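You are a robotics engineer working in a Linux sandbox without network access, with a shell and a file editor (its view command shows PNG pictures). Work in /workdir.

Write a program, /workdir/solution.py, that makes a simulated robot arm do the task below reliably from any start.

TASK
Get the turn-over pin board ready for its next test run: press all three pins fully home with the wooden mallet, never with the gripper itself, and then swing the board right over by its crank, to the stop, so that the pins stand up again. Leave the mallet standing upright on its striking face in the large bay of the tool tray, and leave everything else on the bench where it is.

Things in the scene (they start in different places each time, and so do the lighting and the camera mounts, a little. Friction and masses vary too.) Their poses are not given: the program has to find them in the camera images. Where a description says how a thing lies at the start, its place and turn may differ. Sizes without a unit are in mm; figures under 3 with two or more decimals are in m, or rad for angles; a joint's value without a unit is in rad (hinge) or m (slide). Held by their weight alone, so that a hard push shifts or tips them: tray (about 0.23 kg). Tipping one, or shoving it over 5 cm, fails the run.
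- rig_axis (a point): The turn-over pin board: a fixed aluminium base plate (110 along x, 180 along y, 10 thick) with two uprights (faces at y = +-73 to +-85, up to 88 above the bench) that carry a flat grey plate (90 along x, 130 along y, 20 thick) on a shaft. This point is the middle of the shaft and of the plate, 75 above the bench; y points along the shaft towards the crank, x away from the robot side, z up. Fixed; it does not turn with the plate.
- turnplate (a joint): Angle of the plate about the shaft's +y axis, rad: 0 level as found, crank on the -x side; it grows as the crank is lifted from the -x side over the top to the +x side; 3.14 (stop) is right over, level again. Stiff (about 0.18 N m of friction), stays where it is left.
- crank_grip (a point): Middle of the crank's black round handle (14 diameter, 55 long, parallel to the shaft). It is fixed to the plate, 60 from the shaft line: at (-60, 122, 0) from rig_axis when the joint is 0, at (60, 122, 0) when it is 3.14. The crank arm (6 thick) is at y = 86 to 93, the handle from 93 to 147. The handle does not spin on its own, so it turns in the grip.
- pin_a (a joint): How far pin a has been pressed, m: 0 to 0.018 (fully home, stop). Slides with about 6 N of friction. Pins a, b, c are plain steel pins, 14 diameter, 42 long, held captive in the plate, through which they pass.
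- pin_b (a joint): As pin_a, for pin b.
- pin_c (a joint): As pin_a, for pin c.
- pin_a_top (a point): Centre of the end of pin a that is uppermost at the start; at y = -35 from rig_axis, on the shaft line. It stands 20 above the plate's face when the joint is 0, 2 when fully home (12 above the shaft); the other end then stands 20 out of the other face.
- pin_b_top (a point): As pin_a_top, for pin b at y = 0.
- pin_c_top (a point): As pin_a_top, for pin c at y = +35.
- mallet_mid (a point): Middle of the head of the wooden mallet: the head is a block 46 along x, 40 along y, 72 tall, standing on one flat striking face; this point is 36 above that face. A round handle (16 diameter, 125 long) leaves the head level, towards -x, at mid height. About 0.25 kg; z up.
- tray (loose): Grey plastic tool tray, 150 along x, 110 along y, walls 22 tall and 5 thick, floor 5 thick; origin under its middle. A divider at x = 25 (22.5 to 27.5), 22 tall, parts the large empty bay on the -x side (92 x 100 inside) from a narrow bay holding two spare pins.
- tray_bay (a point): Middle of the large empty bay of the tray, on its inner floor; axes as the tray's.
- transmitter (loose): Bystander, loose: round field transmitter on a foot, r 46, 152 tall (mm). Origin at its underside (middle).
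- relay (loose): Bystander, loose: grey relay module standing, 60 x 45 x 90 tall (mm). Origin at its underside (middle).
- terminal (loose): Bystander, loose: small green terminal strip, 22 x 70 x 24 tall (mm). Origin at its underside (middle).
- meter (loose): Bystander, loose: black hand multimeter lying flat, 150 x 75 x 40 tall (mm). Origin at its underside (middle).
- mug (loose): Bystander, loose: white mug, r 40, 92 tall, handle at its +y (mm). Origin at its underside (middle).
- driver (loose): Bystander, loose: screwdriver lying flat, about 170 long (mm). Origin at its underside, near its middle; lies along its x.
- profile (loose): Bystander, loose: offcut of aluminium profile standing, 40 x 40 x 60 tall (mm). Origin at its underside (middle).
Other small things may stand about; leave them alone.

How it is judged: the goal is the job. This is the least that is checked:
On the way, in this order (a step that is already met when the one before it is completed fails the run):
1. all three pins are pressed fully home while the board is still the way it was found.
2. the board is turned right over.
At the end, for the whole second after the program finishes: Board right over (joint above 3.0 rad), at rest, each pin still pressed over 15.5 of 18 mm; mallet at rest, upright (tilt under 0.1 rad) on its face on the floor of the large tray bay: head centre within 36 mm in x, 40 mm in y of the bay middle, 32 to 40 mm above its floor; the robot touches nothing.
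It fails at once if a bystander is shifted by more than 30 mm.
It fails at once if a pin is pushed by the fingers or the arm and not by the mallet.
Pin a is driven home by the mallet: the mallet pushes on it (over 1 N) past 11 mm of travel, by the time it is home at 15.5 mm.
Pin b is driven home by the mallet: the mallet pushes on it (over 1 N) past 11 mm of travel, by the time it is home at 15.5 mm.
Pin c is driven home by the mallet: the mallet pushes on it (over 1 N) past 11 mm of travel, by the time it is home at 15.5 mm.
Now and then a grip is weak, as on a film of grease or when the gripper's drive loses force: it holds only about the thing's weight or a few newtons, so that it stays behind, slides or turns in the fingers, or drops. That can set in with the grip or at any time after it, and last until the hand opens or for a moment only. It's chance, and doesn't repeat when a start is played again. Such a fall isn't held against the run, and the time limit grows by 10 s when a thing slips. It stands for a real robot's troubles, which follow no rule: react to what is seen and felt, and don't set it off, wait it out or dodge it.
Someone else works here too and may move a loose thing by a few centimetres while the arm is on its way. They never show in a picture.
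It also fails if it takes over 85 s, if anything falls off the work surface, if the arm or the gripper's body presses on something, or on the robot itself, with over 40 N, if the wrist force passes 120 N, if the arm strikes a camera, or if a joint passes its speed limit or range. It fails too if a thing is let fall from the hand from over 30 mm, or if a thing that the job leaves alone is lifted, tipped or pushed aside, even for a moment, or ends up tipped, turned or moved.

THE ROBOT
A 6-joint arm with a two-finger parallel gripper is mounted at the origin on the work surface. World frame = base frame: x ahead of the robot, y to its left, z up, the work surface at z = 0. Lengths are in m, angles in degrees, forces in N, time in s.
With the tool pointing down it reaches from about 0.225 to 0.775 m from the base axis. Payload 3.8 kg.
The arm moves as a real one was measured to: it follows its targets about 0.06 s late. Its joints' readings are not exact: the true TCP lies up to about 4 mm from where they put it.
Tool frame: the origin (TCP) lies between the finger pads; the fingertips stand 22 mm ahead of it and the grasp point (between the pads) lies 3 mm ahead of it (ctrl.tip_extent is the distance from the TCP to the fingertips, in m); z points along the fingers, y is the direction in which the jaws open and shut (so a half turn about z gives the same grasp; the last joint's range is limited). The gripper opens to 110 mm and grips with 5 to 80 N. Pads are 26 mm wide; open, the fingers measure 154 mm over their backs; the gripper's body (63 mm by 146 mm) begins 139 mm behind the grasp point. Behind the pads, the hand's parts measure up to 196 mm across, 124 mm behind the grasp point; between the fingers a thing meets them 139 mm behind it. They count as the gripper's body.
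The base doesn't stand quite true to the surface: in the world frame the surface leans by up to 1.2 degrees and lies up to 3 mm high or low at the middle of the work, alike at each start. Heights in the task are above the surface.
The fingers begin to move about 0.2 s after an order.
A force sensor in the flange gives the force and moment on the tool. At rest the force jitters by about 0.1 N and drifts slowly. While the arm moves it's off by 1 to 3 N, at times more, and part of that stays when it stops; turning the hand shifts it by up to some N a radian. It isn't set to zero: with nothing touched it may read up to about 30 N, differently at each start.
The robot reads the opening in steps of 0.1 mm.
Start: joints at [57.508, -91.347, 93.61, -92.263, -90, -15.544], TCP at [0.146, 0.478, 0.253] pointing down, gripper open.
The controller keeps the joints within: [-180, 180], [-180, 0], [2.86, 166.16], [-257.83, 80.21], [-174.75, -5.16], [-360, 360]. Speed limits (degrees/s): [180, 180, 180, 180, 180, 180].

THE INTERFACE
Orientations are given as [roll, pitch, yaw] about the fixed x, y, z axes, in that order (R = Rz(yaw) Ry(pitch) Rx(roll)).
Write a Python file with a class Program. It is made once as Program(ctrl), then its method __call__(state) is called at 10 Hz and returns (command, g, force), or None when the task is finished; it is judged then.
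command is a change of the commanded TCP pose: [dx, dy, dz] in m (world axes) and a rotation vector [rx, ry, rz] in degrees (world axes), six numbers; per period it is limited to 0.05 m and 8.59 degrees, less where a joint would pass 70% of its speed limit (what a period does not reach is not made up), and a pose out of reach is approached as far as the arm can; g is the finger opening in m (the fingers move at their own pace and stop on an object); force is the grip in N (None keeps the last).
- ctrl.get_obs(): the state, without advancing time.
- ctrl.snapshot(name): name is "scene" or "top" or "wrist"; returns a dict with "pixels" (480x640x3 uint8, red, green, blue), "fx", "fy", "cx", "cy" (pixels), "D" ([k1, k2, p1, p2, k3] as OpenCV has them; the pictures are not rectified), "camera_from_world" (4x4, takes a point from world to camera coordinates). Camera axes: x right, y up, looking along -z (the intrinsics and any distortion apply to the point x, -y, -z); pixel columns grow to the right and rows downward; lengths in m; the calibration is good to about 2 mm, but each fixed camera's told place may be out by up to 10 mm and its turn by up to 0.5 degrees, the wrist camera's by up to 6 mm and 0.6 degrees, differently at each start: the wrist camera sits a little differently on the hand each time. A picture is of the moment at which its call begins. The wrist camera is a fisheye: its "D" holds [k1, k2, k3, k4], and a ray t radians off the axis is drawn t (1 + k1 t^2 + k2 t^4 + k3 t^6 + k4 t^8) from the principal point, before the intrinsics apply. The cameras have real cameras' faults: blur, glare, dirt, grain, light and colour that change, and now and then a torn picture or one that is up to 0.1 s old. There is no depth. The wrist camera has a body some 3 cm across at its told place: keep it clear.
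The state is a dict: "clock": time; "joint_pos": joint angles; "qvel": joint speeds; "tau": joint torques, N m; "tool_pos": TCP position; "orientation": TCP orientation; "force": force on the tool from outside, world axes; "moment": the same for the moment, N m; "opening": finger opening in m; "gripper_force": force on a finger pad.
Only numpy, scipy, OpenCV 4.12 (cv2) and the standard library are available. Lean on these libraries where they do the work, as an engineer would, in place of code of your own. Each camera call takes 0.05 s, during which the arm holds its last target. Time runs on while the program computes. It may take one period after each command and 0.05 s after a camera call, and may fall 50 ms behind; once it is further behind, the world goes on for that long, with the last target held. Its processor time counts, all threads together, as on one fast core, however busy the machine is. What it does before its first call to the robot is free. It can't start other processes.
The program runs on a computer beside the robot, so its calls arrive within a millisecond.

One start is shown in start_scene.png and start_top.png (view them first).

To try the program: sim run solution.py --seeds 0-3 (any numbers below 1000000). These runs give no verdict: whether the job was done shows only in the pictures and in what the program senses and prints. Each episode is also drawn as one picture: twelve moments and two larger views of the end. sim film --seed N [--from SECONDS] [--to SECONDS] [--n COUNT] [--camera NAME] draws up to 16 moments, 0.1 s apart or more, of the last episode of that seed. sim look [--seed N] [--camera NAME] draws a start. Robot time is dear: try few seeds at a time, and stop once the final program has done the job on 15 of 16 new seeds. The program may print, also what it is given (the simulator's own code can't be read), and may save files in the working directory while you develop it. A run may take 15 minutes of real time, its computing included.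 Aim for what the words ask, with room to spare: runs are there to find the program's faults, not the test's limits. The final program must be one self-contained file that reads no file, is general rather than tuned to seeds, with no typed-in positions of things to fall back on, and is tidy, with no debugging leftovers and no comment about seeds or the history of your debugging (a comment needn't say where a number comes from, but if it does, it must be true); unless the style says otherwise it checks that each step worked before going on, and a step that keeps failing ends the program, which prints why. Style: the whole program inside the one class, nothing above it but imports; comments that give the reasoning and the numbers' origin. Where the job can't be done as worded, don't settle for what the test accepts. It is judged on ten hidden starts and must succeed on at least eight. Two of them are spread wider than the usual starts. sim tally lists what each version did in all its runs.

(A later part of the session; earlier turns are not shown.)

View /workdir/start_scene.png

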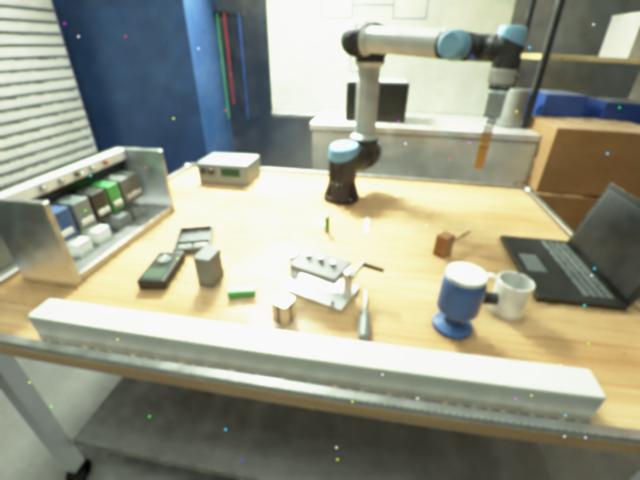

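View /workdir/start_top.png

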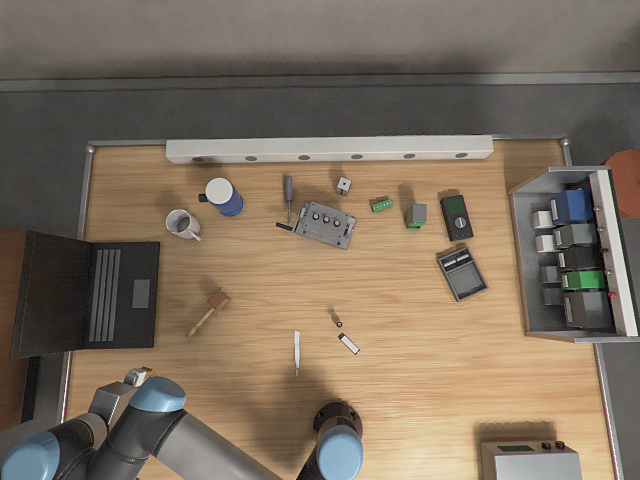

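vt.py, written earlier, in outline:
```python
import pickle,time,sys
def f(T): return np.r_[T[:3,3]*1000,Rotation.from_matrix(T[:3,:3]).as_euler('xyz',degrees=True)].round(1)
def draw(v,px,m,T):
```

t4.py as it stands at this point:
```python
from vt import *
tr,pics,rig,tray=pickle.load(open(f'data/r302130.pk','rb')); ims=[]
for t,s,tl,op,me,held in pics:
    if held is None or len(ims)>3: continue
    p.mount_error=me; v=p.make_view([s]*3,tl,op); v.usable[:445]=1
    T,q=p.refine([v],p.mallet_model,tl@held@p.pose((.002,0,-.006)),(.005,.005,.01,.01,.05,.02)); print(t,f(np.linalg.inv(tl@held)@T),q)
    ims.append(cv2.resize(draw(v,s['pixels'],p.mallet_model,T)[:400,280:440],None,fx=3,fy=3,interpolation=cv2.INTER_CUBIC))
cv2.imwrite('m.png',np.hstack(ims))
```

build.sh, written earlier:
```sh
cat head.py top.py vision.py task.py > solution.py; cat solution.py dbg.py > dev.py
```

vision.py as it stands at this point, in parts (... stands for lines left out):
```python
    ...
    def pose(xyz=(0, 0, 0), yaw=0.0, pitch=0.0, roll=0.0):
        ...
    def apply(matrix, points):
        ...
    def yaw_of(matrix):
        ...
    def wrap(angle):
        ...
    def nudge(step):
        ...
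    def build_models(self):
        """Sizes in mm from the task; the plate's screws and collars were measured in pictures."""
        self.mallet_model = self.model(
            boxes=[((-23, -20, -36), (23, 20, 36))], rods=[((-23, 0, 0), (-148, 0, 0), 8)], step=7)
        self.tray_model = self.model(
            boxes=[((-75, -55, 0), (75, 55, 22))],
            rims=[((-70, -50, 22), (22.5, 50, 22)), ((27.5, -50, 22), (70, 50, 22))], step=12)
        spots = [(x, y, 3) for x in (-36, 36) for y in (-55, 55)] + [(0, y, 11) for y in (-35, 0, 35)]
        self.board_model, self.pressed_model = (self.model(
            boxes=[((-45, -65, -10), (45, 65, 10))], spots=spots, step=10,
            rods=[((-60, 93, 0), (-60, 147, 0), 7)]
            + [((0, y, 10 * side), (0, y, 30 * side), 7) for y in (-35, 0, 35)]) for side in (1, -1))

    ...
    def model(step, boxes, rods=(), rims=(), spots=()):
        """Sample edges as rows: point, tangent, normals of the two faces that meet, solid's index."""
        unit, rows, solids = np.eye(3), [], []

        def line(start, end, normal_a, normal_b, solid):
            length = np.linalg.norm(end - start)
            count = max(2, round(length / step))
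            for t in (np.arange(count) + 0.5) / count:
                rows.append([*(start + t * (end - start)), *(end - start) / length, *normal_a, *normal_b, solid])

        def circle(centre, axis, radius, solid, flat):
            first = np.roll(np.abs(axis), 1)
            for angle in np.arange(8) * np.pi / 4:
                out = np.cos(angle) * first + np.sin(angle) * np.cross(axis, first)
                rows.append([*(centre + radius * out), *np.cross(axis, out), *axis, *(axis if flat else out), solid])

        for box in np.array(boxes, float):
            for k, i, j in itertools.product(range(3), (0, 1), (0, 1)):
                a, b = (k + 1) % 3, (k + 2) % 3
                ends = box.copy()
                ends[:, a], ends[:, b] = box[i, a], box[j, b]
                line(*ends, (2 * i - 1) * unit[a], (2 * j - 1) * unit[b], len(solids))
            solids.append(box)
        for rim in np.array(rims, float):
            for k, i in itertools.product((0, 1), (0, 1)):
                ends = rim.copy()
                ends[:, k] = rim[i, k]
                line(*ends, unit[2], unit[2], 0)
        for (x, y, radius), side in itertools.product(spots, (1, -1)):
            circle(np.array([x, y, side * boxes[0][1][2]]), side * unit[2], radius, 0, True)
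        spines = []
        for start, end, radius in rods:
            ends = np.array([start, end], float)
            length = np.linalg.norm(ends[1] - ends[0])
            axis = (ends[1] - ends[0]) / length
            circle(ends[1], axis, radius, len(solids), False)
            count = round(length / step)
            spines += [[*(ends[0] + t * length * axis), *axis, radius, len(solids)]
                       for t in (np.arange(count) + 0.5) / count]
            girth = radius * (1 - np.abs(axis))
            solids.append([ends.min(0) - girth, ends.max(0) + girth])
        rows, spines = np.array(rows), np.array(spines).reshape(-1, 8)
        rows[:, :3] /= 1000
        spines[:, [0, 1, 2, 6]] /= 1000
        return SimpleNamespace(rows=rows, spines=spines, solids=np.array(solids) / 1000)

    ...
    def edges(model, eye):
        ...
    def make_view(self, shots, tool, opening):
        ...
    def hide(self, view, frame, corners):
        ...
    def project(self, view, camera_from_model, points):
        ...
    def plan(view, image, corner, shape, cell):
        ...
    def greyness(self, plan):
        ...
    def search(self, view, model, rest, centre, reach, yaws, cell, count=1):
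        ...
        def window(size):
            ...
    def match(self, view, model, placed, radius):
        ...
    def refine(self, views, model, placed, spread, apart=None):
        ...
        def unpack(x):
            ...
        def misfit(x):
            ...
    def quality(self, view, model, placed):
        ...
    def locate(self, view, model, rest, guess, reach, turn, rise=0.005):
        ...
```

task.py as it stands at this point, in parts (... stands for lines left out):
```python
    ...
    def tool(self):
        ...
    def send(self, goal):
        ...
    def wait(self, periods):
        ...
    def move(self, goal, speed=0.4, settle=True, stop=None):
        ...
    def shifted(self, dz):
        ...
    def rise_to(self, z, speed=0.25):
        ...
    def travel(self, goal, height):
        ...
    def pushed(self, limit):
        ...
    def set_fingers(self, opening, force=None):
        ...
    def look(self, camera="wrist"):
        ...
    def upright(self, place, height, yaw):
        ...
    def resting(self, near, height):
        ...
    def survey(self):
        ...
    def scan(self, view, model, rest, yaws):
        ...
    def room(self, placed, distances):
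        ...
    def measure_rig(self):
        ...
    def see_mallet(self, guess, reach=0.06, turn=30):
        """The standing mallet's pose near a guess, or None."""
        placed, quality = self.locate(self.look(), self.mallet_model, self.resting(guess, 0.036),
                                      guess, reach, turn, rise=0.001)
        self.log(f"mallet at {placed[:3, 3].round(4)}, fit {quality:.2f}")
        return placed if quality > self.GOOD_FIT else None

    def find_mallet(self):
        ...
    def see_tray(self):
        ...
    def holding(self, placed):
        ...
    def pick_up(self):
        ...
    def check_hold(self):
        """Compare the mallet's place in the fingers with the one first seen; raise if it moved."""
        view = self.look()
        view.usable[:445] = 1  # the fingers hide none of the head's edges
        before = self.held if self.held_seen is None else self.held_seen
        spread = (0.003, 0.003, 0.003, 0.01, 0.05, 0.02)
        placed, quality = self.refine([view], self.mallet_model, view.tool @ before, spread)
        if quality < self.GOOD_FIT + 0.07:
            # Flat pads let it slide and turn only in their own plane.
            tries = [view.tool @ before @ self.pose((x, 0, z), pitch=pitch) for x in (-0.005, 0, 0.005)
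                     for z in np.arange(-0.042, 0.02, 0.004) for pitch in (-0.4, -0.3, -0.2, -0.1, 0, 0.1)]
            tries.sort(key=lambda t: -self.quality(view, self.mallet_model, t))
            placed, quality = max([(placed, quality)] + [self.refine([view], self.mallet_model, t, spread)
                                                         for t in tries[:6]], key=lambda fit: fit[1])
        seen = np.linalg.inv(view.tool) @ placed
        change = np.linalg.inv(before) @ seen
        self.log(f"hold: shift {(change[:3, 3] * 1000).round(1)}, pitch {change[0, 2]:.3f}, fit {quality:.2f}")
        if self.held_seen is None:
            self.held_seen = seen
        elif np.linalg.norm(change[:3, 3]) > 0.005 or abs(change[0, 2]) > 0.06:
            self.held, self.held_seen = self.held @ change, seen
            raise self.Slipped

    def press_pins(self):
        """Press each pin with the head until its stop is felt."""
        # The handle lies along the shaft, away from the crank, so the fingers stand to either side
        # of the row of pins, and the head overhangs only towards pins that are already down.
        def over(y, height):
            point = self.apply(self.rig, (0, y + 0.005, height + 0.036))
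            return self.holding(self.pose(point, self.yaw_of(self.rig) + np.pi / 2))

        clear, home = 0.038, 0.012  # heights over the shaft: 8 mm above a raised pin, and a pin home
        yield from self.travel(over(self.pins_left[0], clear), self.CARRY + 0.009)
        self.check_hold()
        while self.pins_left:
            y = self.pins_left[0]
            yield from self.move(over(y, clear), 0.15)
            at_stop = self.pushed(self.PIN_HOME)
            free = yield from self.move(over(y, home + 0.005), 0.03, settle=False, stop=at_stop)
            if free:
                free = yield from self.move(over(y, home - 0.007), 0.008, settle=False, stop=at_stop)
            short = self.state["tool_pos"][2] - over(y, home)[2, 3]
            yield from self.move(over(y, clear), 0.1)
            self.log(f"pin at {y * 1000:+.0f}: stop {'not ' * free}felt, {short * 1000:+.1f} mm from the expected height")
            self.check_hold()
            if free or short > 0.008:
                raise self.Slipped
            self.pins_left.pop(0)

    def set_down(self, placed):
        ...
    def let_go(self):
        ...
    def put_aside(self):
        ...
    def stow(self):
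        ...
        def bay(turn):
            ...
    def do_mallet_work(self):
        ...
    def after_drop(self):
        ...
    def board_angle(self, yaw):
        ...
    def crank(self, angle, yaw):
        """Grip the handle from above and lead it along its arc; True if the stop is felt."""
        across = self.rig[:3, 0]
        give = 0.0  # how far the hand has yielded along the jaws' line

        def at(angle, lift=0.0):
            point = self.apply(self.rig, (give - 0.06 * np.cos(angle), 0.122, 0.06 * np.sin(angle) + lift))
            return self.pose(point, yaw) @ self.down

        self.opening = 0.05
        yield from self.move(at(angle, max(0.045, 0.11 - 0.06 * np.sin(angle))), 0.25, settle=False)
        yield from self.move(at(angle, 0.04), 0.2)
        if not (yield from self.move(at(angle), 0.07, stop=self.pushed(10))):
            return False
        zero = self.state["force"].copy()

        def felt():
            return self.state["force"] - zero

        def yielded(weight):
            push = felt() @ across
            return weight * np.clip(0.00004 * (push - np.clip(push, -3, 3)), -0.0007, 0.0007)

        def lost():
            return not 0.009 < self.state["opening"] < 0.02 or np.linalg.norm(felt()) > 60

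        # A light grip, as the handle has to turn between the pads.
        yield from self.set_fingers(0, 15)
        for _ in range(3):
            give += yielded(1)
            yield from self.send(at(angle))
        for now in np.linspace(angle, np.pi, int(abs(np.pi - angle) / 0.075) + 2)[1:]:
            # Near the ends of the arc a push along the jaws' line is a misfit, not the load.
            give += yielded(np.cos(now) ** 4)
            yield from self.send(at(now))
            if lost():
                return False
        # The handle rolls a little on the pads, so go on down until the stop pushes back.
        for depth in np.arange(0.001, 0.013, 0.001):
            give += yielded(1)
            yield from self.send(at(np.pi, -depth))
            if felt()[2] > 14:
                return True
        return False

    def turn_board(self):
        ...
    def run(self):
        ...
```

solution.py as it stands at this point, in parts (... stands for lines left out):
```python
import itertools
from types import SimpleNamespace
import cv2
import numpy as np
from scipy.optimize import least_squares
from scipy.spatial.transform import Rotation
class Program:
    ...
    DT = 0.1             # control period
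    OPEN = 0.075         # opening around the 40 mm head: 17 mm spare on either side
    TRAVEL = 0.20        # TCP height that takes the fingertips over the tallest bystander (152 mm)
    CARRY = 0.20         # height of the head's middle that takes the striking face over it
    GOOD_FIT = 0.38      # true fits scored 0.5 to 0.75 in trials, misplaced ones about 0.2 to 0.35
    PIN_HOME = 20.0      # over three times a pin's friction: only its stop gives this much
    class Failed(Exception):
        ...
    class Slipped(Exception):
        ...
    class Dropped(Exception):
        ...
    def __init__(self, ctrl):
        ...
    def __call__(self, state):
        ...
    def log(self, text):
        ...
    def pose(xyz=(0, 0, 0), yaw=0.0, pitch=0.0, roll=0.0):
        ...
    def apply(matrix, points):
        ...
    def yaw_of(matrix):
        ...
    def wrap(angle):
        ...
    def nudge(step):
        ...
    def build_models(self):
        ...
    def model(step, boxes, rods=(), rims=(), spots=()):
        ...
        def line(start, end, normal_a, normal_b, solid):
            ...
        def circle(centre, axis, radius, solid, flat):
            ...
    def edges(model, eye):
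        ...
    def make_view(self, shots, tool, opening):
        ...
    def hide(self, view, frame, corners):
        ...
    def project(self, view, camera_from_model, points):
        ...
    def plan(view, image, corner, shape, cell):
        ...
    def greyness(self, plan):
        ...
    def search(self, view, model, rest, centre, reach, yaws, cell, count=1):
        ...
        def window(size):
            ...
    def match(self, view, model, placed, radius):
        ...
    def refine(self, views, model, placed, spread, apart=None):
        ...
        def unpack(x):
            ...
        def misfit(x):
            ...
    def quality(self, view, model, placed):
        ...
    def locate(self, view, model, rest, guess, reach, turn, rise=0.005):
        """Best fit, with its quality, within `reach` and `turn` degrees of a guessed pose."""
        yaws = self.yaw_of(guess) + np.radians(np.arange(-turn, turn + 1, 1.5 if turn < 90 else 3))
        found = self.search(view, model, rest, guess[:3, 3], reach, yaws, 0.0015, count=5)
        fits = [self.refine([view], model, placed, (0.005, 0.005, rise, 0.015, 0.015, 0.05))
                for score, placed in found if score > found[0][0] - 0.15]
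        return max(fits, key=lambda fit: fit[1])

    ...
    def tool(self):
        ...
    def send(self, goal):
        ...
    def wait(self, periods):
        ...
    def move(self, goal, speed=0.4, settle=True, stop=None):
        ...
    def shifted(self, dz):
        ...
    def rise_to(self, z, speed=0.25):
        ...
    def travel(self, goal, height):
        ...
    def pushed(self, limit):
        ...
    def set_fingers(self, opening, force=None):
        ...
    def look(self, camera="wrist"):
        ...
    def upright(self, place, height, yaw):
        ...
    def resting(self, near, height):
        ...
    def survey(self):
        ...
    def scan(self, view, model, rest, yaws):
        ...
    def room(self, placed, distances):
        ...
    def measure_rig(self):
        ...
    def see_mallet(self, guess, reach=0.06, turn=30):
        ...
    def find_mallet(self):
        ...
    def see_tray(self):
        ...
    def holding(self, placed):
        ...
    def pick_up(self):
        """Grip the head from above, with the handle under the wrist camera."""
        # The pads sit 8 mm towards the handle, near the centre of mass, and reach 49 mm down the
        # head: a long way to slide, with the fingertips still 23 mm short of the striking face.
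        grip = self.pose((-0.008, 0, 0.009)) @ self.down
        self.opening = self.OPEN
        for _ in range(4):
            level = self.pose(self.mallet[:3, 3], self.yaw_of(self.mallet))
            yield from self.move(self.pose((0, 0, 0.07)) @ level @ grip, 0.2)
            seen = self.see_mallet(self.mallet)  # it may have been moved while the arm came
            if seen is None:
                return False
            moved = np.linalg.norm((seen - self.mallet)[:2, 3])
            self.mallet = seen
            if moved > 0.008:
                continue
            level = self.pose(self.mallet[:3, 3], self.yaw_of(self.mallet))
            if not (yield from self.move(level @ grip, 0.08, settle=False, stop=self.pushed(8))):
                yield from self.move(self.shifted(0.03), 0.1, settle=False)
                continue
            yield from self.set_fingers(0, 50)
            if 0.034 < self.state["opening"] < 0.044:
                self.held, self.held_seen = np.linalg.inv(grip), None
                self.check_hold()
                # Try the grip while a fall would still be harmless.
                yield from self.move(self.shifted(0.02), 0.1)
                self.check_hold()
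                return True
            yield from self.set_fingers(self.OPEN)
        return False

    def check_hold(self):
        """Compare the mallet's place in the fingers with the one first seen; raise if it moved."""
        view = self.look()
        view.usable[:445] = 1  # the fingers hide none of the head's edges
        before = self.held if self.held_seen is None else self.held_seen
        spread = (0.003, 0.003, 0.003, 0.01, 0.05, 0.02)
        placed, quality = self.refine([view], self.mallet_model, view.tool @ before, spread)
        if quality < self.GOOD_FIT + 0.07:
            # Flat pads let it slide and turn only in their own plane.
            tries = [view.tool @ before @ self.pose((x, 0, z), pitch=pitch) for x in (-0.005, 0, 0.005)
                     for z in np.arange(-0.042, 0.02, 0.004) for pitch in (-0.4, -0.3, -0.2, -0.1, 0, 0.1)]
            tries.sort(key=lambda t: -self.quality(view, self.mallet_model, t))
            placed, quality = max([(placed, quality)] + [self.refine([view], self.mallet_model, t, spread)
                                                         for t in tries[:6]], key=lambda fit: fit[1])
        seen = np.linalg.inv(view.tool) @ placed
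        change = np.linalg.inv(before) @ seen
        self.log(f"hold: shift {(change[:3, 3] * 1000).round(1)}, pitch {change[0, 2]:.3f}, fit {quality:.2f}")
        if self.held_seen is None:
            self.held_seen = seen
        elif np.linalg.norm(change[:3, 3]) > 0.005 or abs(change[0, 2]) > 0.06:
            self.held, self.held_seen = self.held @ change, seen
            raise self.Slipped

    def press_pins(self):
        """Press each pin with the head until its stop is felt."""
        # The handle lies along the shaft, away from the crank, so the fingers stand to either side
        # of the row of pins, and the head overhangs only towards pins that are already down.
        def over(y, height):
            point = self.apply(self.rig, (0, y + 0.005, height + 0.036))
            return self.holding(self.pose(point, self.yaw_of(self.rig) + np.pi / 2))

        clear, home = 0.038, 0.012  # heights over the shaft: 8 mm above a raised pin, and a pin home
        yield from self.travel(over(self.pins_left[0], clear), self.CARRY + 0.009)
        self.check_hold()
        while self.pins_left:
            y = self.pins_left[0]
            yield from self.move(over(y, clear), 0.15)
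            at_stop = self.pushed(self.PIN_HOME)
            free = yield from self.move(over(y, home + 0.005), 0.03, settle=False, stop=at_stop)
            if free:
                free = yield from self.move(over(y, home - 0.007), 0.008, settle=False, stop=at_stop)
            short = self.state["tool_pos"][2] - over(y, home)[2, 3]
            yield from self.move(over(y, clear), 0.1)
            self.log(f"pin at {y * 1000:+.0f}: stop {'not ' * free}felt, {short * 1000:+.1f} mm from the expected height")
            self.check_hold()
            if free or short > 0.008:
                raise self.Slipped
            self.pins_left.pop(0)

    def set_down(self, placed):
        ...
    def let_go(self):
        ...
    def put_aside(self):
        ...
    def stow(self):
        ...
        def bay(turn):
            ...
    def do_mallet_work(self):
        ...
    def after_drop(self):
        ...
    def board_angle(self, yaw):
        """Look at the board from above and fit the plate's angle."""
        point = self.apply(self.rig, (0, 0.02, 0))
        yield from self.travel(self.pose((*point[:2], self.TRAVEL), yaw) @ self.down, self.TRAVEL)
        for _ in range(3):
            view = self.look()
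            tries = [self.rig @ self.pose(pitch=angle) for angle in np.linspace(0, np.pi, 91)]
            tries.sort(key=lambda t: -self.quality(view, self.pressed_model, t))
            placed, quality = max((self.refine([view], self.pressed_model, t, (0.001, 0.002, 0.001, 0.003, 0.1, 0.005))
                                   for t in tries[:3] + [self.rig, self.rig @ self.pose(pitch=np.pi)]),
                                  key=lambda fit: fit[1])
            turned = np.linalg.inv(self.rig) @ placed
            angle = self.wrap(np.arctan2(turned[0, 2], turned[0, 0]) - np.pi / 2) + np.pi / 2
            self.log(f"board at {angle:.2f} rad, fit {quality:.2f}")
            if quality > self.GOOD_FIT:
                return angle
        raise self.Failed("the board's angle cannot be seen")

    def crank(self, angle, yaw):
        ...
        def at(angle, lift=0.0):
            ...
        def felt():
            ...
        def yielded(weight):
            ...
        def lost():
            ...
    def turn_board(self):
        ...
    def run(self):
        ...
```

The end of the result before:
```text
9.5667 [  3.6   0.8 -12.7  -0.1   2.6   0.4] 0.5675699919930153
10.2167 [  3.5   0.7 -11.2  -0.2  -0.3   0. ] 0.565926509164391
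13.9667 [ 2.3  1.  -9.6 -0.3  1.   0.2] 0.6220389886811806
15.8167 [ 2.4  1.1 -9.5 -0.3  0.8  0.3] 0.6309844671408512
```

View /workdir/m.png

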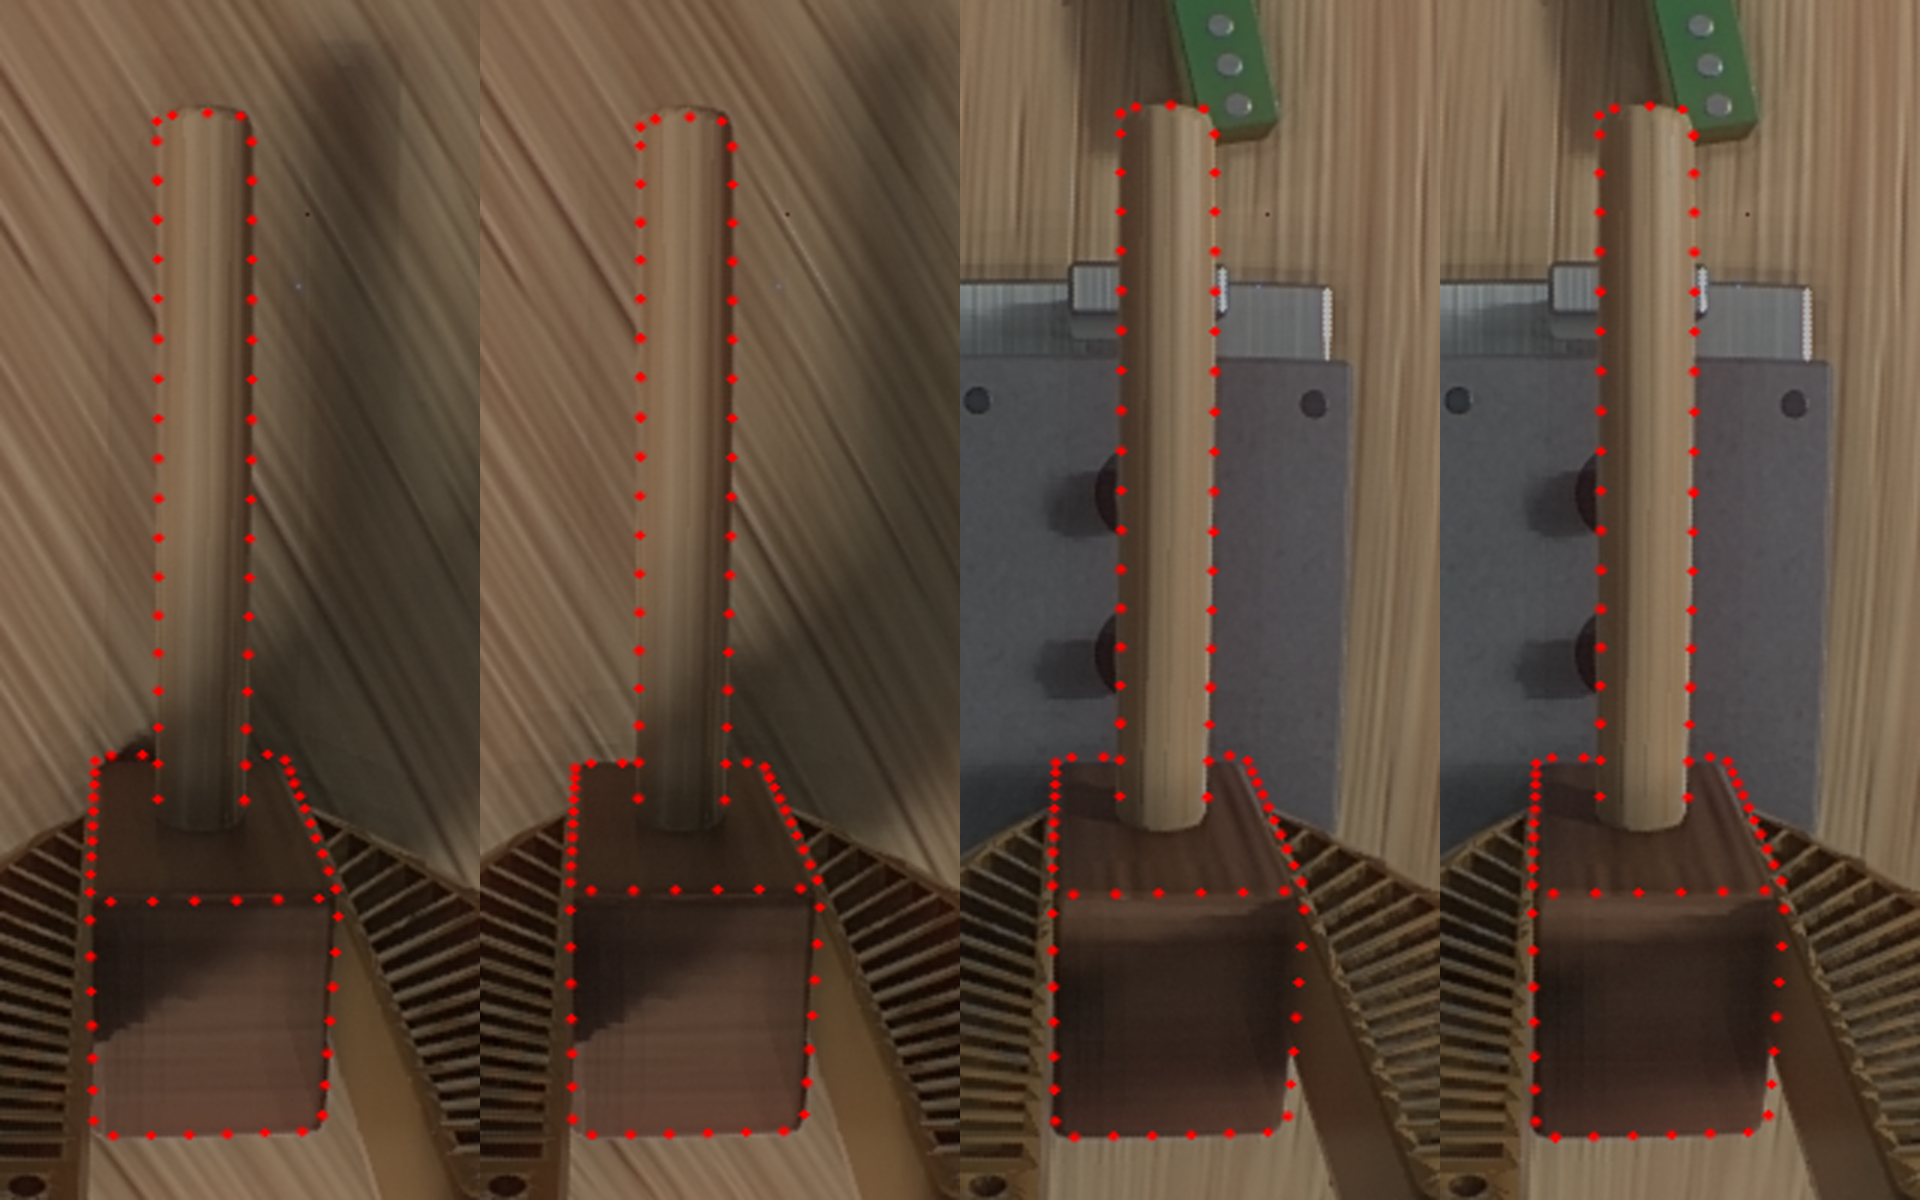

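```bash
cd /workdir; python3 - <<'E'
s=open('vision.py').read()
s=s.replace("""        self.mallet_model = self.model(
            boxes=[((-23, -20, -36), (23, 20, 36))], rods""","""        self.mallet_model = self.model(  # the head's rounded edges make it look 1 mm smaller
            boxes=[((-22.5, -19.5, -35.5), (22.5, 19.5, 35.5))], rods""")
s=s.replace("""        def circle(centre, axis, radius, solid, flat):""","""        def circle(centre, axis, radius, solid, cap, side):""")
s=s.replace("""                rows.append([*(centre + radius * out), *np.cross(axis, out), *axis, *(axis if flat else out), solid])""",
"""                faces = [*(axis if cap else out), *(out if side else axis)]
                rows.append([*(centre + radius * out), *np.cross(axis, out), *faces, solid])""")
s=s.replace("radius, 0, True)","radius, 0, cap=True, side=False)")
s=s.replace("""            circle(ends[1], axis, radius, len(solids), False)
""","""            circle(ends[0], axis, radius, len(solids), cap=False, side=True)
            circle(ends[1], axis, radius, len(solids), cap=True, side=True)
""")
open('vision.py','w').write(s)
s=open('task.py').read()
s=s.replace("rise=0.001","rise=0.002")
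s=s.replace("""        spread = (0.003, 0.003, 0.003, 0.01, 0.05, 0.02)
""","""        # Between flat pads it can only slide up or down and turn about the jaws' line.
        spread = (0.003, 0.003, 0.002, 0.005, 0.005, 0.02) if self.held_seen is None else (0.0005, 0.0005, 0.005, 0, 0.03, 0.005)
""")
s=s.replace("""            # Flat pads let it slide and turn only in their own plane.
""","")
s=s.replace("clear, home = 0.038, 0.012  # heights over the shaft: 8 mm above a raised pin, and a pin home","clear, home = 0.043, 0.012  # heights over the shaft: 13 mm above a raised pin, and a pin home")
s=s.replace("home + 0.005), 0.03","home + 0.005), 0.025").replace("home - 0.007), 0.008","home - 0.008), 0.01")
s=s.replace("""            if free or short > 0.008:
                raise self.Slipped
""","""            if free or short > 0.011:
                raise self.Slipped
            self.held = self.held @ self.pose((0, 0, -short))  # touch tells the face's height best
""")
s=s.replace("""            point = self.apply(self.rig, (give - 0.06 * np.cos(angle), 0.122, 0.06 * np.sin(angle) + lift))
""","""            # The handle (radius 7 mm) rolls down the pads as it is lifted and back up as it is
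            # lowered, so the hand starts 5 mm deep and rides that much higher than the arc.
            roll = 0.008 * (np.sin(angle) - np.sin(start)) - 0.005
            point = self.apply(self.rig, (give - 0.06 * np.cos(angle), 0.122, 0.06 * np.sin(angle) + roll + lift))
""").replace("""        give = 0.0  # how far""","""        start = angle
        give = 0.0  # how far""")
s=s.replace("np.arange(0.001, 0.013, 0.001)","np.arange(0.001, 0.016, 0.001)")
open('task.py','w').write(s)
E
sh build.sh; time sim run dev.py --seeds 2-7
```

```text
seed 2: ran (43.68 s, 0.62 s of it while the program computed)
  peaks (forces smoothed over 0.04 s; joint_speed as a share of its limit): {'wrist_N': 23.06, 'joint_speed': 0.52}; upsets: ['mallet was moved 19 mm at 5.8 s']
  printed:
    tag 432595
      4.8 s  board at [ 0.4567 -0.039   0.0701], fit 0.58
      6.2 s  mallet at [ 0.5273 -0.3016  0.026 ], fit 0.59
      7.2 s  mallet at [ 0.5279 -0.3028  0.0266], fit 0.59
      8.7 s  hold: shift [-1.8 -0.3 -0.3], pitch 0.002, fit 0.54
      9.4 s  hold: shift [ 0.4  0.2 -1.2], pitch 0.014, fit 0.49
     13.0 s  hold: shift [ 0.2 -0.3  0.2], pitch 0.002, fit 0.65
     16.0 s  pin at +35: stop felt, +0.3 mm from the expected height
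     16.0 s  hold: shift [ 0.4  0.2 -0.5], pitch 0.001, fit 0.63
     19.1 s  pin at +0: stop felt, -0.0 mm from the expected height
     19.1 s  hold: shift [ 0.3  0.2 -0.4], pitch 0.003, fit 0.61
     22.3 s  pin at -35: stop felt, -0.1 mm from the expected height
     22.3 s  hold: shift [ 0.3  0.2 -0.5], pitch 0.005, fit 0.60
     24.9 s  tray at [0.5761 0.3853 0.0025], fit 0.70
     25.9 s  tray at [0.5761 0.3854 0.0035], fit 0.65
     25.9 s  hold: shift [ 0.3 -0.2  0.4], pitch 0.009, fit 0.61
     28.1 s  set down -1.5 mm from the expected height
     29.5 s  mallet at [0.5531 0.3924 0.0403], fit 0.61
     31.9 s  board at -0.00 rad, fit 0.57
     42.1 s  board at 3.13 rad, fit 0.60
     42.1 s  done
seed 3: ran (58.75 s, 1.25 s of it while the program computed)
  peaks (forces smoothed over 0.04 s; joint_speed as a share of its limit): {'wrist_N': 26.36, 'joint_speed': 0.59}; upsets: ['mallet was moved 25 mm at 5.6 s']
  printed:
    tag 193568
      4.8 s  board at [ 0.5052 -0.049   0.0724], fit 0.60
      6.5 s  mallet at [ 0.3072 -0.3467  0.0337], fit 0.59
      7.5 s  mallet at [ 0.3076 -0.3466  0.034 ], fit 0.47
      9.1 s  hold: shift [ 0.8  0.7 -4.9], pitch 0.000, fit 0.42
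      9.8 s  hold: shift [-0.7  0.3 -2.4], pitch 0.126, fit 0.47
      9.8 s  the grip on the mallet is failing; taking a new one
     11.8 s  set down -0.2 mm from the expected height
     13.0 s  mallet at [ 0.3043 -0.3526  0.0341], fit 0.50
     14.5 s  hold: shift [-4.8 -0.9  4.3], pitch 0.100, fit 0.45
     15.3 s  hold: shift [ 0.2  0.  -2.5], pitch 0.005, fit 0.44
     19.4 s  hold: shift [5.  0.  1.2], pitch -0.028, fit 0.45
     19.4 s  the grip on the mallet is failing; taking a new one
     22.6 s  set down +6.0 mm from the expected height
     23.8 s  mallet at [ 0.3923 -0.0079  0.0343], fit 0.58
     25.4 s  hold: shift [ 0.3  1.4 -0.5], pitch -0.001, fit 0.49
     26.1 s  hold: shift [0.  0.1 0.1], pitch -0.002, fit 0.47
     28.2 s  hold: shift [ 0.3 -0.1 -0.1], pitch 0.014, fit 0.58
     31.3 s  pin at +35: stop felt, -0.7 mm from the expected height
     31.3 s  hold: shift [ 0.2  0.  -0.1], pitch 0.012, fit 0.59
     34.5 s  pin at +0: stop felt, -0.6 mm from the expected height
     34.5 s  hold: shift [ 0.3  0.  -0.2], pitch 0.015, fit 0.58
     37.8 s  pin at -35: stop felt, -0.6 mm from the expected height
     37.8 s  hold: shift [ 0.3  0.  -0.5], pitch 0.015, fit 0.55
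     40.2 s  tray at [5.170e-01 2.907e-01 5.000e-04], fit 0.68
     41.2 s  tray at [0.5163 0.2917 0.0055], fit 0.72
     41.2 s  hold: shift [ 0.2 -0.1  0.1], pitch -0.008, fit 0.62
     43.4 s  set down -1.1 mm from the expected height
     44.8 s  mallet at [0.4955 0.2918 0.0359], fit 0.63
     47.0 s  board at 0.01 rad, fit 0.63
     57.2 s  board at 3.12 rad, fit 0.64
     57.2 s  done
seed 4: ran (42.9 s, 0.65 s of it while the program computed)
  peaks (forces smoothed over 0.04 s; joint_speed as a share of its limit): {'wrist_N': 24.42, 'joint_speed': 0.59}
  printed:
    tag 321954
      4.8 s  board at [0.5764 0.0462 0.0673], fit 0.63
      6.6 s  mallet at [ 0.4682 -0.3966  0.0245], fit 0.51
      7.6 s  mallet at [ 0.4683 -0.3968  0.0233], fit 0.49
      9.1 s  hold: shift [-0.   0.6 -1.3], pitch -0.001, fit 0.48
      9.8 s  hold: shift [0.4 0.2 0.2], pitch -0.020, fit 0.58
     13.0 s  hold: shift [ 0.2 -0.2  0. ], pitch 0.010, fit 0.54
     15.8 s  pin at +35: stop felt, +2.3 mm from the expected height
     15.8 s  hold: shift [ 0.2 -0.2 -0.1], pitch 0.007, fit 0.53
     19.0 s  pin at +0: stop felt, -0.4 mm from the expected height
     19.0 s  hold: shift [ 0.4 -0.2 -0.2], pitch 0.005, fit 0.53
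     22.3 s  pin at -35: stop felt, -0.3 mm from the expected height
     22.3 s  hold: shift [ 0.4 -0.1 -0.6], pitch 0.007, fit 0.53
     24.4 s  tray at [ 0.4341  0.305  -0.0022], fit 0.74
     25.4 s  tray at [ 0.4336  0.3056 -0.0006], fit 0.72
     25.4 s  hold: shift [ 0.5 -0.3 -0.3], pitch 0.008, fit 0.57
     27.5 s  set down -0.5 mm from the expected height
     28.9 s  mallet at [0.4134 0.3055 0.0339], fit 0.63
     31.0 s  board at 0.00 rad, fit 0.69
     41.4 s  board at 3.13 rad, fit 0.69
     41.4 s  done
seed 5: ran (43.18 s, 0.63 s of it while the program computed)
  peaks (forces smoothed over 0.04 s; joint_speed as a share of its limit): {'wrist_N': 24.68, 'joint_speed': 0.58}
  printed:
    tag 395500
      4.5 s  board at [0.5085 0.0757 0.0699], fit 0.62
      6.2 s  mallet at [0.4541 0.4053 0.0324], fit 0.59
      7.2 s  mallet at [0.4532 0.4053 0.033 ], fit 0.61
      8.7 s  hold: shift [0.2 1.1 1.2], pitch -0.001, fit 0.62
      9.4 s  hold: shift [-0.2 -0.   0.5], pitch -0.004, fit 0.62
     12.0 s  hold: shift [-0.1 -0.1  0.5], pitch -0.007, fit 0.60
     15.3 s  pin at +35: stop felt, -3.0 mm from the expected height
     15.3 s  hold: shift [0.1 0.  0.3], pitch -0.006, fit 0.61
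     18.5 s  pin at +0: stop felt, -0.7 mm from the expected height
     18.5 s  hold: shift [0.  0.  0.3], pitch -0.006, fit 0.60
     21.8 s  pin at -35: stop felt, -0.7 mm from the expected height
     21.8 s  hold: shift [0.  0.  0.2], pitch -0.009, fit 0.60
     24.5 s  tray at [ 0.3986 -0.2318 -0.0071], fit 0.72
     25.5 s  tray at [ 0.3984 -0.2315 -0.0061], fit 0.74
     25.5 s  hold: shift [-0.1 -0.2  0.3], pitch -0.011, fit 0.61
     27.7 s  set down -1.7 mm from the expected height
     29.1 s  mallet at [ 0.3745 -0.2266  0.0327], fit 0.68
     31.4 s  board at 0.01 rad, fit 0.66
     41.6 s  board at 3.14 rad, fit 0.63
     41.6 s  done
seed 6: ran (43.79 s, 0.44 s of it while the program computed)
  peaks (forces smoothed over 0.04 s; joint_speed as a share of its limit): {'wrist_N': 23.6, 'joint_speed': 0.42}
  printed:
    tag 153758
      4.8 s  board at [ 0.5883 -0.0204  0.0747], fit 0.55
      6.8 s  mallet at [0.4242 0.4619 0.0418], fit 0.51
      7.7 s  mallet at [0.4238 0.4622 0.0421], fit 0.54
      9.2 s  hold: shift [-1.3  0.4  2.8], pitch -0.003, fit 0.58
      9.9 s  hold: shift [-0.2 -0.   1.2], pitch -0.020, fit 0.59
     13.1 s  hold: shift [ 0.4  0.2 -0.1], pitch -0.016, fit 0.60
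     16.3 s  pin at +35: stop felt, -2.4 mm from the expected height
     16.3 s  hold: shift [ 0.4  0.2 -0.1], pitch -0.019, fit 0.60
     19.4 s  pin at +0: stop felt, -0.1 mm from the expected height
     19.4 s  hold: shift [ 0.4  0.2 -0. ], pitch -0.017, fit 0.60
     22.7 s  pin at -35: stop felt, -0.5 mm from the expected height
     22.7 s  hold: shift [ 0.5  0.2 -0.6], pitch -0.017, fit 0.60
     24.9 s  tray at [ 0.4474 -0.3834 -0.004 ], fit 0.71
     25.9 s  tray at [ 0.4472 -0.3829 -0.0034], fit 0.69
     25.9 s  hold: shift [ 0.2 -0.   0.5], pitch -0.032, fit 0.59
     28.1 s  set down -1.6 mm from the expected height
     29.5 s  mallet at [ 0.4251 -0.3922  0.0347], fit 0.67
     31.9 s  board at -0.01 rad, fit 0.65
     42.3 s  board at 3.12 rad, fit 0.67
     42.3 s  done
seed 7: ran (42.71 s, 0.36 s of it while the program computed)
  peaks (forces smoothed over 0.04 s; joint_speed as a share of its limit): {'wrist_N': 23.74, 'joint_speed': 0.59}
  printed:
    tag 360115
      4.6 s  board at [0.5869 0.0647 0.0736], fit 0.58
      6.3 s  mallet at [ 0.4174 -0.2325  0.0312], fit 0.52
      7.3 s  mallet at [ 0.4171 -0.2321  0.0304], fit 0.57
      8.8 s  hold: shift [ 0.4  0.1 -1.2], pitch -0.003, fit 0.52
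      9.5 s  hold: shift [ 0.1 -0.1  0.6], pitch -0.021, fit 0.56
     12.4 s  hold: shift [-0.1 -0.1  0.4], pitch -0.022, fit 0.60
     15.5 s  pin at +35: stop felt, -0.5 mm from the expected height
     15.5 s  hold: shift [-0.1 -0.1  0.2], pitch -0.023, fit 0.58
     18.6 s  pin at +0: stop felt, -0.0 mm from the expected height
     18.6 s  hold: shift [-0.1 -0.   0. ], pitch -0.022, fit 0.61
     21.9 s  pin at -35: stop felt, -0.4 mm from the expected height
     21.9 s  hold: shift [-0.1 -0.1  0.9], pitch -0.026, fit 0.62
     24.3 s  tray at [0.3585 0.3573 0.0057], fit 0.70
     25.3 s  tray at [0.3576 0.3575 0.0064], fit 0.68
     25.3 s  hold: shift [ 0.4 -0.1  0.2], pitch -0.015, fit 0.59
     27.4 s  set down -0.5 mm from the expected height
     28.8 s  mallet at [0.3374 0.3615 0.0407], fit 0.64
     31.0 s  board at 0.01 rad, fit 0.67
     41.2 s  board at 3.14 rad, fit 0.64
     41.2 s  done
seed 2 drawn, picture: /workdir/pics/film_32_2.png
seed 3 drawn, picture: /workdir/pics/film_32_3.png
seed 4 drawn, picture: /workdir/pics/film_32_4.png
seed 5 drawn, picture: /workdir/pics/film_32_5.png
seed 6 drawn, picture: /workdir/pics/film_32_6.png
seed 7 drawn, picture: /workdir/pics/film_32_7.png
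6 run

real	1m34.351s
user	0m0.024s
sys	0m0.005s
```

```bash
cd /workdir; cat > t4.py <<'E'
from vt import *
tr,pics,rig,tray=pickle.load(open(f'data/r{sys.argv[1]}.pk','rb')); ims=[]
for t,s,tl,op,me,held in pics:
    if not float(sys.argv[2])<t<float(sys.argv[3]): continue
    p.mount_error=me; v=p.make_view([s]*3,tl,op); v.usable[:445]=1
    im=s['pixels'][...,::-1] if held is None else draw(v,s['pixels'],p.mallet_model,tl@held)
    ims.append(cv2.resize(im[:420,270:450],None,fx=1.6,fy=1.6,interpolation=cv2.INTER_CUBIC)); print(t)
cv2.imwrite('m.png',np.hstack(ims))
E
python3 t4.py 193568 7 20
```

View /workdir/m.png

```text
7.5
9.05
9.825
12.9917
14.5417
15.3167
19.3833
```

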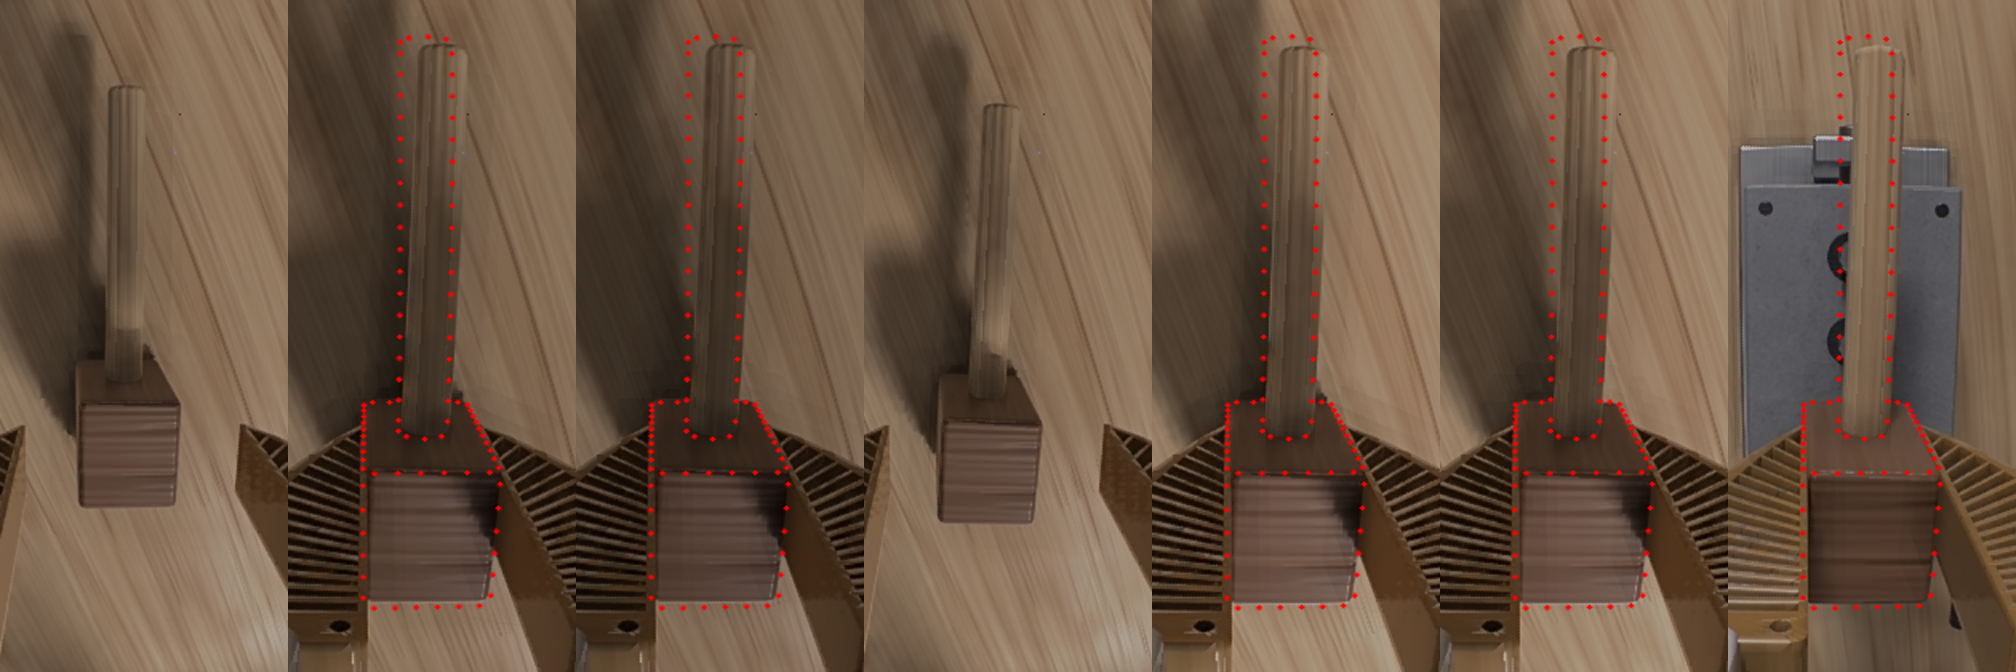

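```bash
cd /workdir; python3 - <<'E'
s=open('vision.py').read()
a=s.index("        fits = [self.refine([view], model, placed, (0.005")
s=s[:a]+'''        tries = [placed @ self.pose(yaw=yaw) for score, placed in found if score > found[0][0] - 0.15
                 for yaw in (0, -0.025, 0.025)]
        return self.best_fit(view, model, tries, (0.005, 0.005, rise, 0.015, 0.015, 0.05), keep=6)

    def best_fit(self, view, model, tries, spread, keep):
        """Refine the `keep` most promising of several poses; returns the best and its quality."""
        tries = sorted(tries, key=lambda placed: -self.quality(view, model, placed))[:keep]
        return max((self.refine([view], model, placed, spread) for placed in tries), key=lambda fit: fit[1])

'''
open('vision.py','w').write(s)
s=open('task.py').read()
a=s.index("    def check_hold"); b=s.index("    def press_pins")
s=s[:a]+'''    def see_held(self, view, start, xs=(0,), zs=(0,), pitches=(0,), yaws=(0,), spread=None):
        """Fit the held mallet from a grid of offsets; returns its pose in the tool frame and the quality."""
        view.usable[:445] = 1  # the fingers hide none of the head's edges
        tries = [view.tool @ start @ self.pose((x, 0, z), yaw, pitch)
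                 for x, z, pitch, yaw in itertools.product(xs, zs, pitches, yaws)]
        placed, quality = self.best_fit(view, self.mallet_model, tries, spread, keep=5)
        return np.linalg.inv(view.tool) @ placed, quality

    def note_hold(self):
        """See how the mallet sits in a fresh grip: the narrow pads leave it up to 3 degrees askew."""
        self.held_seen, _ = self.see_held(
            self.look(), self.held, xs=(-0.002, 0, 0.002), zs=(-0.004, 0, 0.004),
            yaws=np.linspace(-0.05, 0.05, 9), spread=(0.003, 0.003, 0.003, 0.005, 0.005, 0.02))

    def has_slipped(self):
        """Look whether the mallet has moved in the fingers; if so, take note of how it sits now."""
        # Between flat pads it slides up or down and turns about the jaws' line.
        view, spread = self.look(), (0.0005, 0.0005, 0.005, 0, 0.03, 0.01)
        seen, quality = self.see_held(view, self.held_seen, yaws=np.linspace(-0.04, 0.04, 7), spread=spread)
        if quality < self.GOOD_FIT + 0.1:
            far, far_quality = self.see_held(view, seen, xs=(-0.004, 0, 0.004), zs=np.arange(-0.044, 0.021, 0.004),
                                             pitches=np.arange(-0.4, 0.21, 0.1), spread=(0.002, *spread[1:]))
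            if far_quality > quality + 0.07:
                seen, quality = far, far_quality
        change = np.linalg.inv(self.held_seen) @ seen
        self.log(f"hold: shift {(change[:3, 3] * 1000).round(1)}, pitch {change[0, 2]:.3f}, fit {quality:.2f}")
        slipped = np.linalg.norm(change[:3, 3]) > 0.005 or abs(change[0, 2]) > 0.07
        if slipped:
            self.held, self.held_seen = self.held @ change, seen
        return slipped

    def check_hold(self):
        if self.has_slipped():
            raise self.Slipped

'''+s[b:]
s=s.replace("""                self.held, self.held_seen = np.linalg.inv(grip), None
                self.check_hold()
""","""                self.held = np.linalg.inv(grip)
                self.note_hold()
""")
s=s.replace("""            try:
                self.check_hold()
            except self.Slipped:
                pass
""","""            self.has_slipped()
""").replace("""            try:
                self.check_hold()
            except self.Slipped:
                self.log(""","""            if self.has_slipped():
                self.log(""")
a=s.index("            tries = [self.rig @ self.pose(pitch=angle)"); b=s.index("            turned = np")
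s=s[:a]+"""            tries = [self.rig @ self.pose(pitch=angle) for angle in np.linspace(0, np.pi, 91)]
            placed, quality = self.best_fit(view, self.pressed_model, tries, (0.001, 0.002, 0.001, 0.003, 0.1, 0.005), keep=6)
"""+s[b:]
open('task.py','w').write(s)
E
cat > t5.py <<'E'
import pickle,sys,glob,time
exec(open('solution.py').read())
p=Program(None); p.state={'clock':0}
for fn in sorted(glob.glob('data/r[0-9]*.pk')):
  tr,pics,rig,tray=pickle.load(open(fn,'rb')); prev=None; print(fn); o=[]
  p.log=lambda t:o.append(t[12:].replace(' ',' '))
  for t,s,tl,op,me,held in pics:
    if held is not None:
        p.mount_error=me; p.look=lambda:p.make_view([s]*3,tl,op); t0=time.process_time()
        if prev is None: p.held=held; p.note_hold()
        elif p.has_slipped(): o.append('SLIP')
    prev=held
  print(' | '.join(o))
E
sh build.sh; python3 t5.py
cat > drop.py <<'E'

_Q=Program
class Program(_Q):
    t0=None; td=None
    def move(s,goal,speed=0.4,**k):
        if s.held is not None: speed=min(speed,SPEED)
        return _Q.move(s,goal,speed,**k)
    def send(s,goal):
        if s.held is not None and s.t0 is None and goal[2,3]>0.205: s.t0=s.state['clock']
        if s.t0 and s.state['clock']>s.t0+DELAY and s.td is None: s.opening=0.043; s.td=s.state['clock']
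        if s.td and s.state['clock']>s.td+1.6: raise s.Failed('test')
        return _Q.send(s,goal)
E
for c in "0.4 0.7 1" "0.4 0.5 5" "0.2 1.0 4" "0.2 0.8 6"; do set -- $c; (cat dev.py; echo "SPEED=$1;DELAY=$2"; cat drop.py) > devdrop.py; sim run devdrop.py --seeds $3 | grep -E "seed|peaks|Stop"; done
```

```text
data/r153758.pk
[ 0.1 -0.1  0.5], pitch -0.018, fit 0.59 | [ 0.5  0.1 -0.8], pitch -0.014, fit 0.59 | [ 0.5  0.1 -0.5], pitch -0.022, fit 0.60 | [ 0.5  0.1 -0.5], pitch -0.019, fit 0.58 | [ 0.7  0.  -1.2], pitch -0.019, fit 0.59 | [-0.1 -0.7  1.1], pitch -0.037, fit 0.59 | [ 0.1 -0.6  0.6], pitch -0.038, fit 0.58 | [ 0.2 -0.4  0.7], pitch -0.032, fit 0.60
data/r193568.pk
[-0.1 -0.   0.2], pitch -0.003, fit 0.57 | [0.3 0.  0.3], pitch -0.018, fit 0.56 | [0.1 0.  0.7], pitch -0.005, fit 0.51 | [-0.1 -0.   0.1], pitch -0.009, fit 0.48 | [ 0.2 -0.  -0.3], pitch 0.014, fit 0.58 | [ 0.2 -0.  -0.2], pitch 0.013, fit 0.58 | [ 0.3 -0.  -0.3], pitch 0.014, fit 0.58 | [ 0.3  0.  -0.6], pitch 0.015, fit 0.55 | [ 0.  -0.1 -0.1], pitch -0.010, fit 0.60 | [ 0.1 -0.1 -0.2], pitch -0.009, fit 0.62 | [ 0.2 -0.1 -0. ], pitch -0.009, fit 0.62
data/r221060.pk
[ 0.2  0.1 -2.9], pitch 0.016, fit 0.47 | [-0.2  0.6 -2.7], pitch 0.026, fit 0.58 | [-0.5  1.2 -1.6], pitch 0.000, fit 0.53 | [-0.2  0.8 -3. ], pitch 0.030, fit 0.56 | [-0.9  1.3 -0.8], pitch -0.019, fit 0.56 | [-0.6  0.7  0.3], pitch -0.005, fit 0.52 | [-0.3  0.6 -2.4], pitch 0.001, fit 0.54 | [-0.4  0.8 -1.4], pitch -0.001, fit 0.53
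data/r302130.pk
[ 0.3 -0.  -0.7], pitch -0.000, fit 0.60 | [-0.   0.1  0. ], pitch 0.005, fit 0.65 | [0.  0.1 0.1], pitch 0.001, fit 0.66 | [ 0.   0.1 -0.2], pitch -0.002, fit 0.63 | [ 0.2  0.1 -0.3], pitch -0.002, fit 0.65 | [ 0.3 -0.2 -0.1], pitch -0.002, fit 0.60 | [ 0.1 -0.3  0.5], pitch -0.006, fit 0.64 | [ 0.1 -0.3  0.7], pitch -0.005, fit 0.63
data/r321954.pk
[0.4 0.2 0.7], pitch -0.024, fit 0.58 | [ 0.1 -0.   0.3], pitch 0.013, fit 0.55 | [ 0.2 -0.   0.2], pitch 0.011, fit 0.54 | [ 0.3 -0.   0.2], pitch 0.008, fit 0.54 | [ 0.2 -0.  -0.1], pitch 0.013, fit 0.54 | [ 0.3 -0.2  0.6], pitch 0.001, fit 0.60 | [ 0.2 -0.  -0. ], pitch 0.016, fit 0.58 | [ 0.4 -0.1  0.2], pitch 0.008, fit 0.59
data/r360115.pk
[ 0.  -0.1  0.6], pitch -0.019, fit 0.56 | [ 0.5 -0.5 -1.8], pitch -0.020, fit 0.61 | [ 0.4 -0.6 -1.6], pitch -0.021, fit 0.59 | [ 0.5 -0.5 -1.5], pitch -0.023, fit 0.59 | [-0.2 -0.3  1. ], pitch -0.024, fit 0.61 | [ 0.1 -0.1 -0.3], pitch -0.002, fit 0.58 | [ 0.4 -0.1 -0.1], pitch -0.011, fit 0.60 | [ 0.4 -0.1 -0. ], pitch -0.012, fit 0.60
data/r395500.pk
[-0.2 -0.1  0.5], pitch -0.007, fit 0.62 | [-0.1 -0.1  0.4], pitch -0.009, fit 0.61 | [ 0.1 -0.   0.3], pitch -0.005, fit 0.61 | [ 0.1 -0.   0.2], pitch -0.006, fit 0.60 | [ 0.1 -0.   0.1], pitch -0.005, fit 0.61 | [-0.1 -0.1  0.1], pitch -0.010, fit 0.60 | [-0.1 -0.2  0.1], pitch -0.013, fit 0.61 | [-0.  -0.2  0.2], pitch -0.013, fit 0.61
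data/r432595.pk
[ 0.3  0.2 -0.7], pitch 0.012, fit 0.49 | [ 0.2 -0.3  0.2], pitch 0.001, fit 0.65 | [ 0.1 -0.3  0.2], pitch -0.003, fit 0.65 | [ 0.1 -0.2  0.3], pitch -0.003, fit 0.62 | [ 0.4  0.2 -0.6], pitch 0.005, fit 0.60 | [ 0.3 -0.  -0.2], pitch 0.011, fit 0.60 | [ 0.2 -0.1  0.4], pitch 0.009, fit 0.60 | [ 0.3 -0.1  0.6], pitch 0.009, fit 0.55
seed 1: ran (14.97 s, 0.53 s of it while the program computed)
  peaks (forces smoothed over 0.04 s; joint_speed as a share of its limit): {'wrist_N': 5.07, 'joint_speed': 0.59}
    Stopped at 13.7 s: test
seed 1 drawn, picture: /workdir/pics/film_33_1.png
seed 5: ran (13.64 s, 0.44 s of it while the program computed)
  peaks (forces smoothed over 0.04 s; joint_speed as a share of its limit): {'wrist_N': 4.99, 'joint_speed': 0.57}
    Stopped at 12.3 s: test
seed 5 drawn, picture: /workdir/pics/film_34_5.png
seed 4: ran (14.74 s, 0.49 s of it while the program computed)
  peaks (forces smoothed over 0.04 s; joint_speed as a share of its limit): {'wrist_N': 4.53, 'joint_speed': 0.42}
    Stopped at 13.4 s: test
seed 4 drawn, picture: /workdir/pics/film_35_4.png
seed 6: ran (14.83 s, 0.48 s of it while the program computed)
  peaks (forces smoothed over 0.04 s; joint_speed as a share of its limit): {'wrist_N': 5.43, 'joint_speed': 0.42}
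    Stopped at 13.5 s: test
seed 6 drawn, picture: /workdir/pics/film_36_6.png
```

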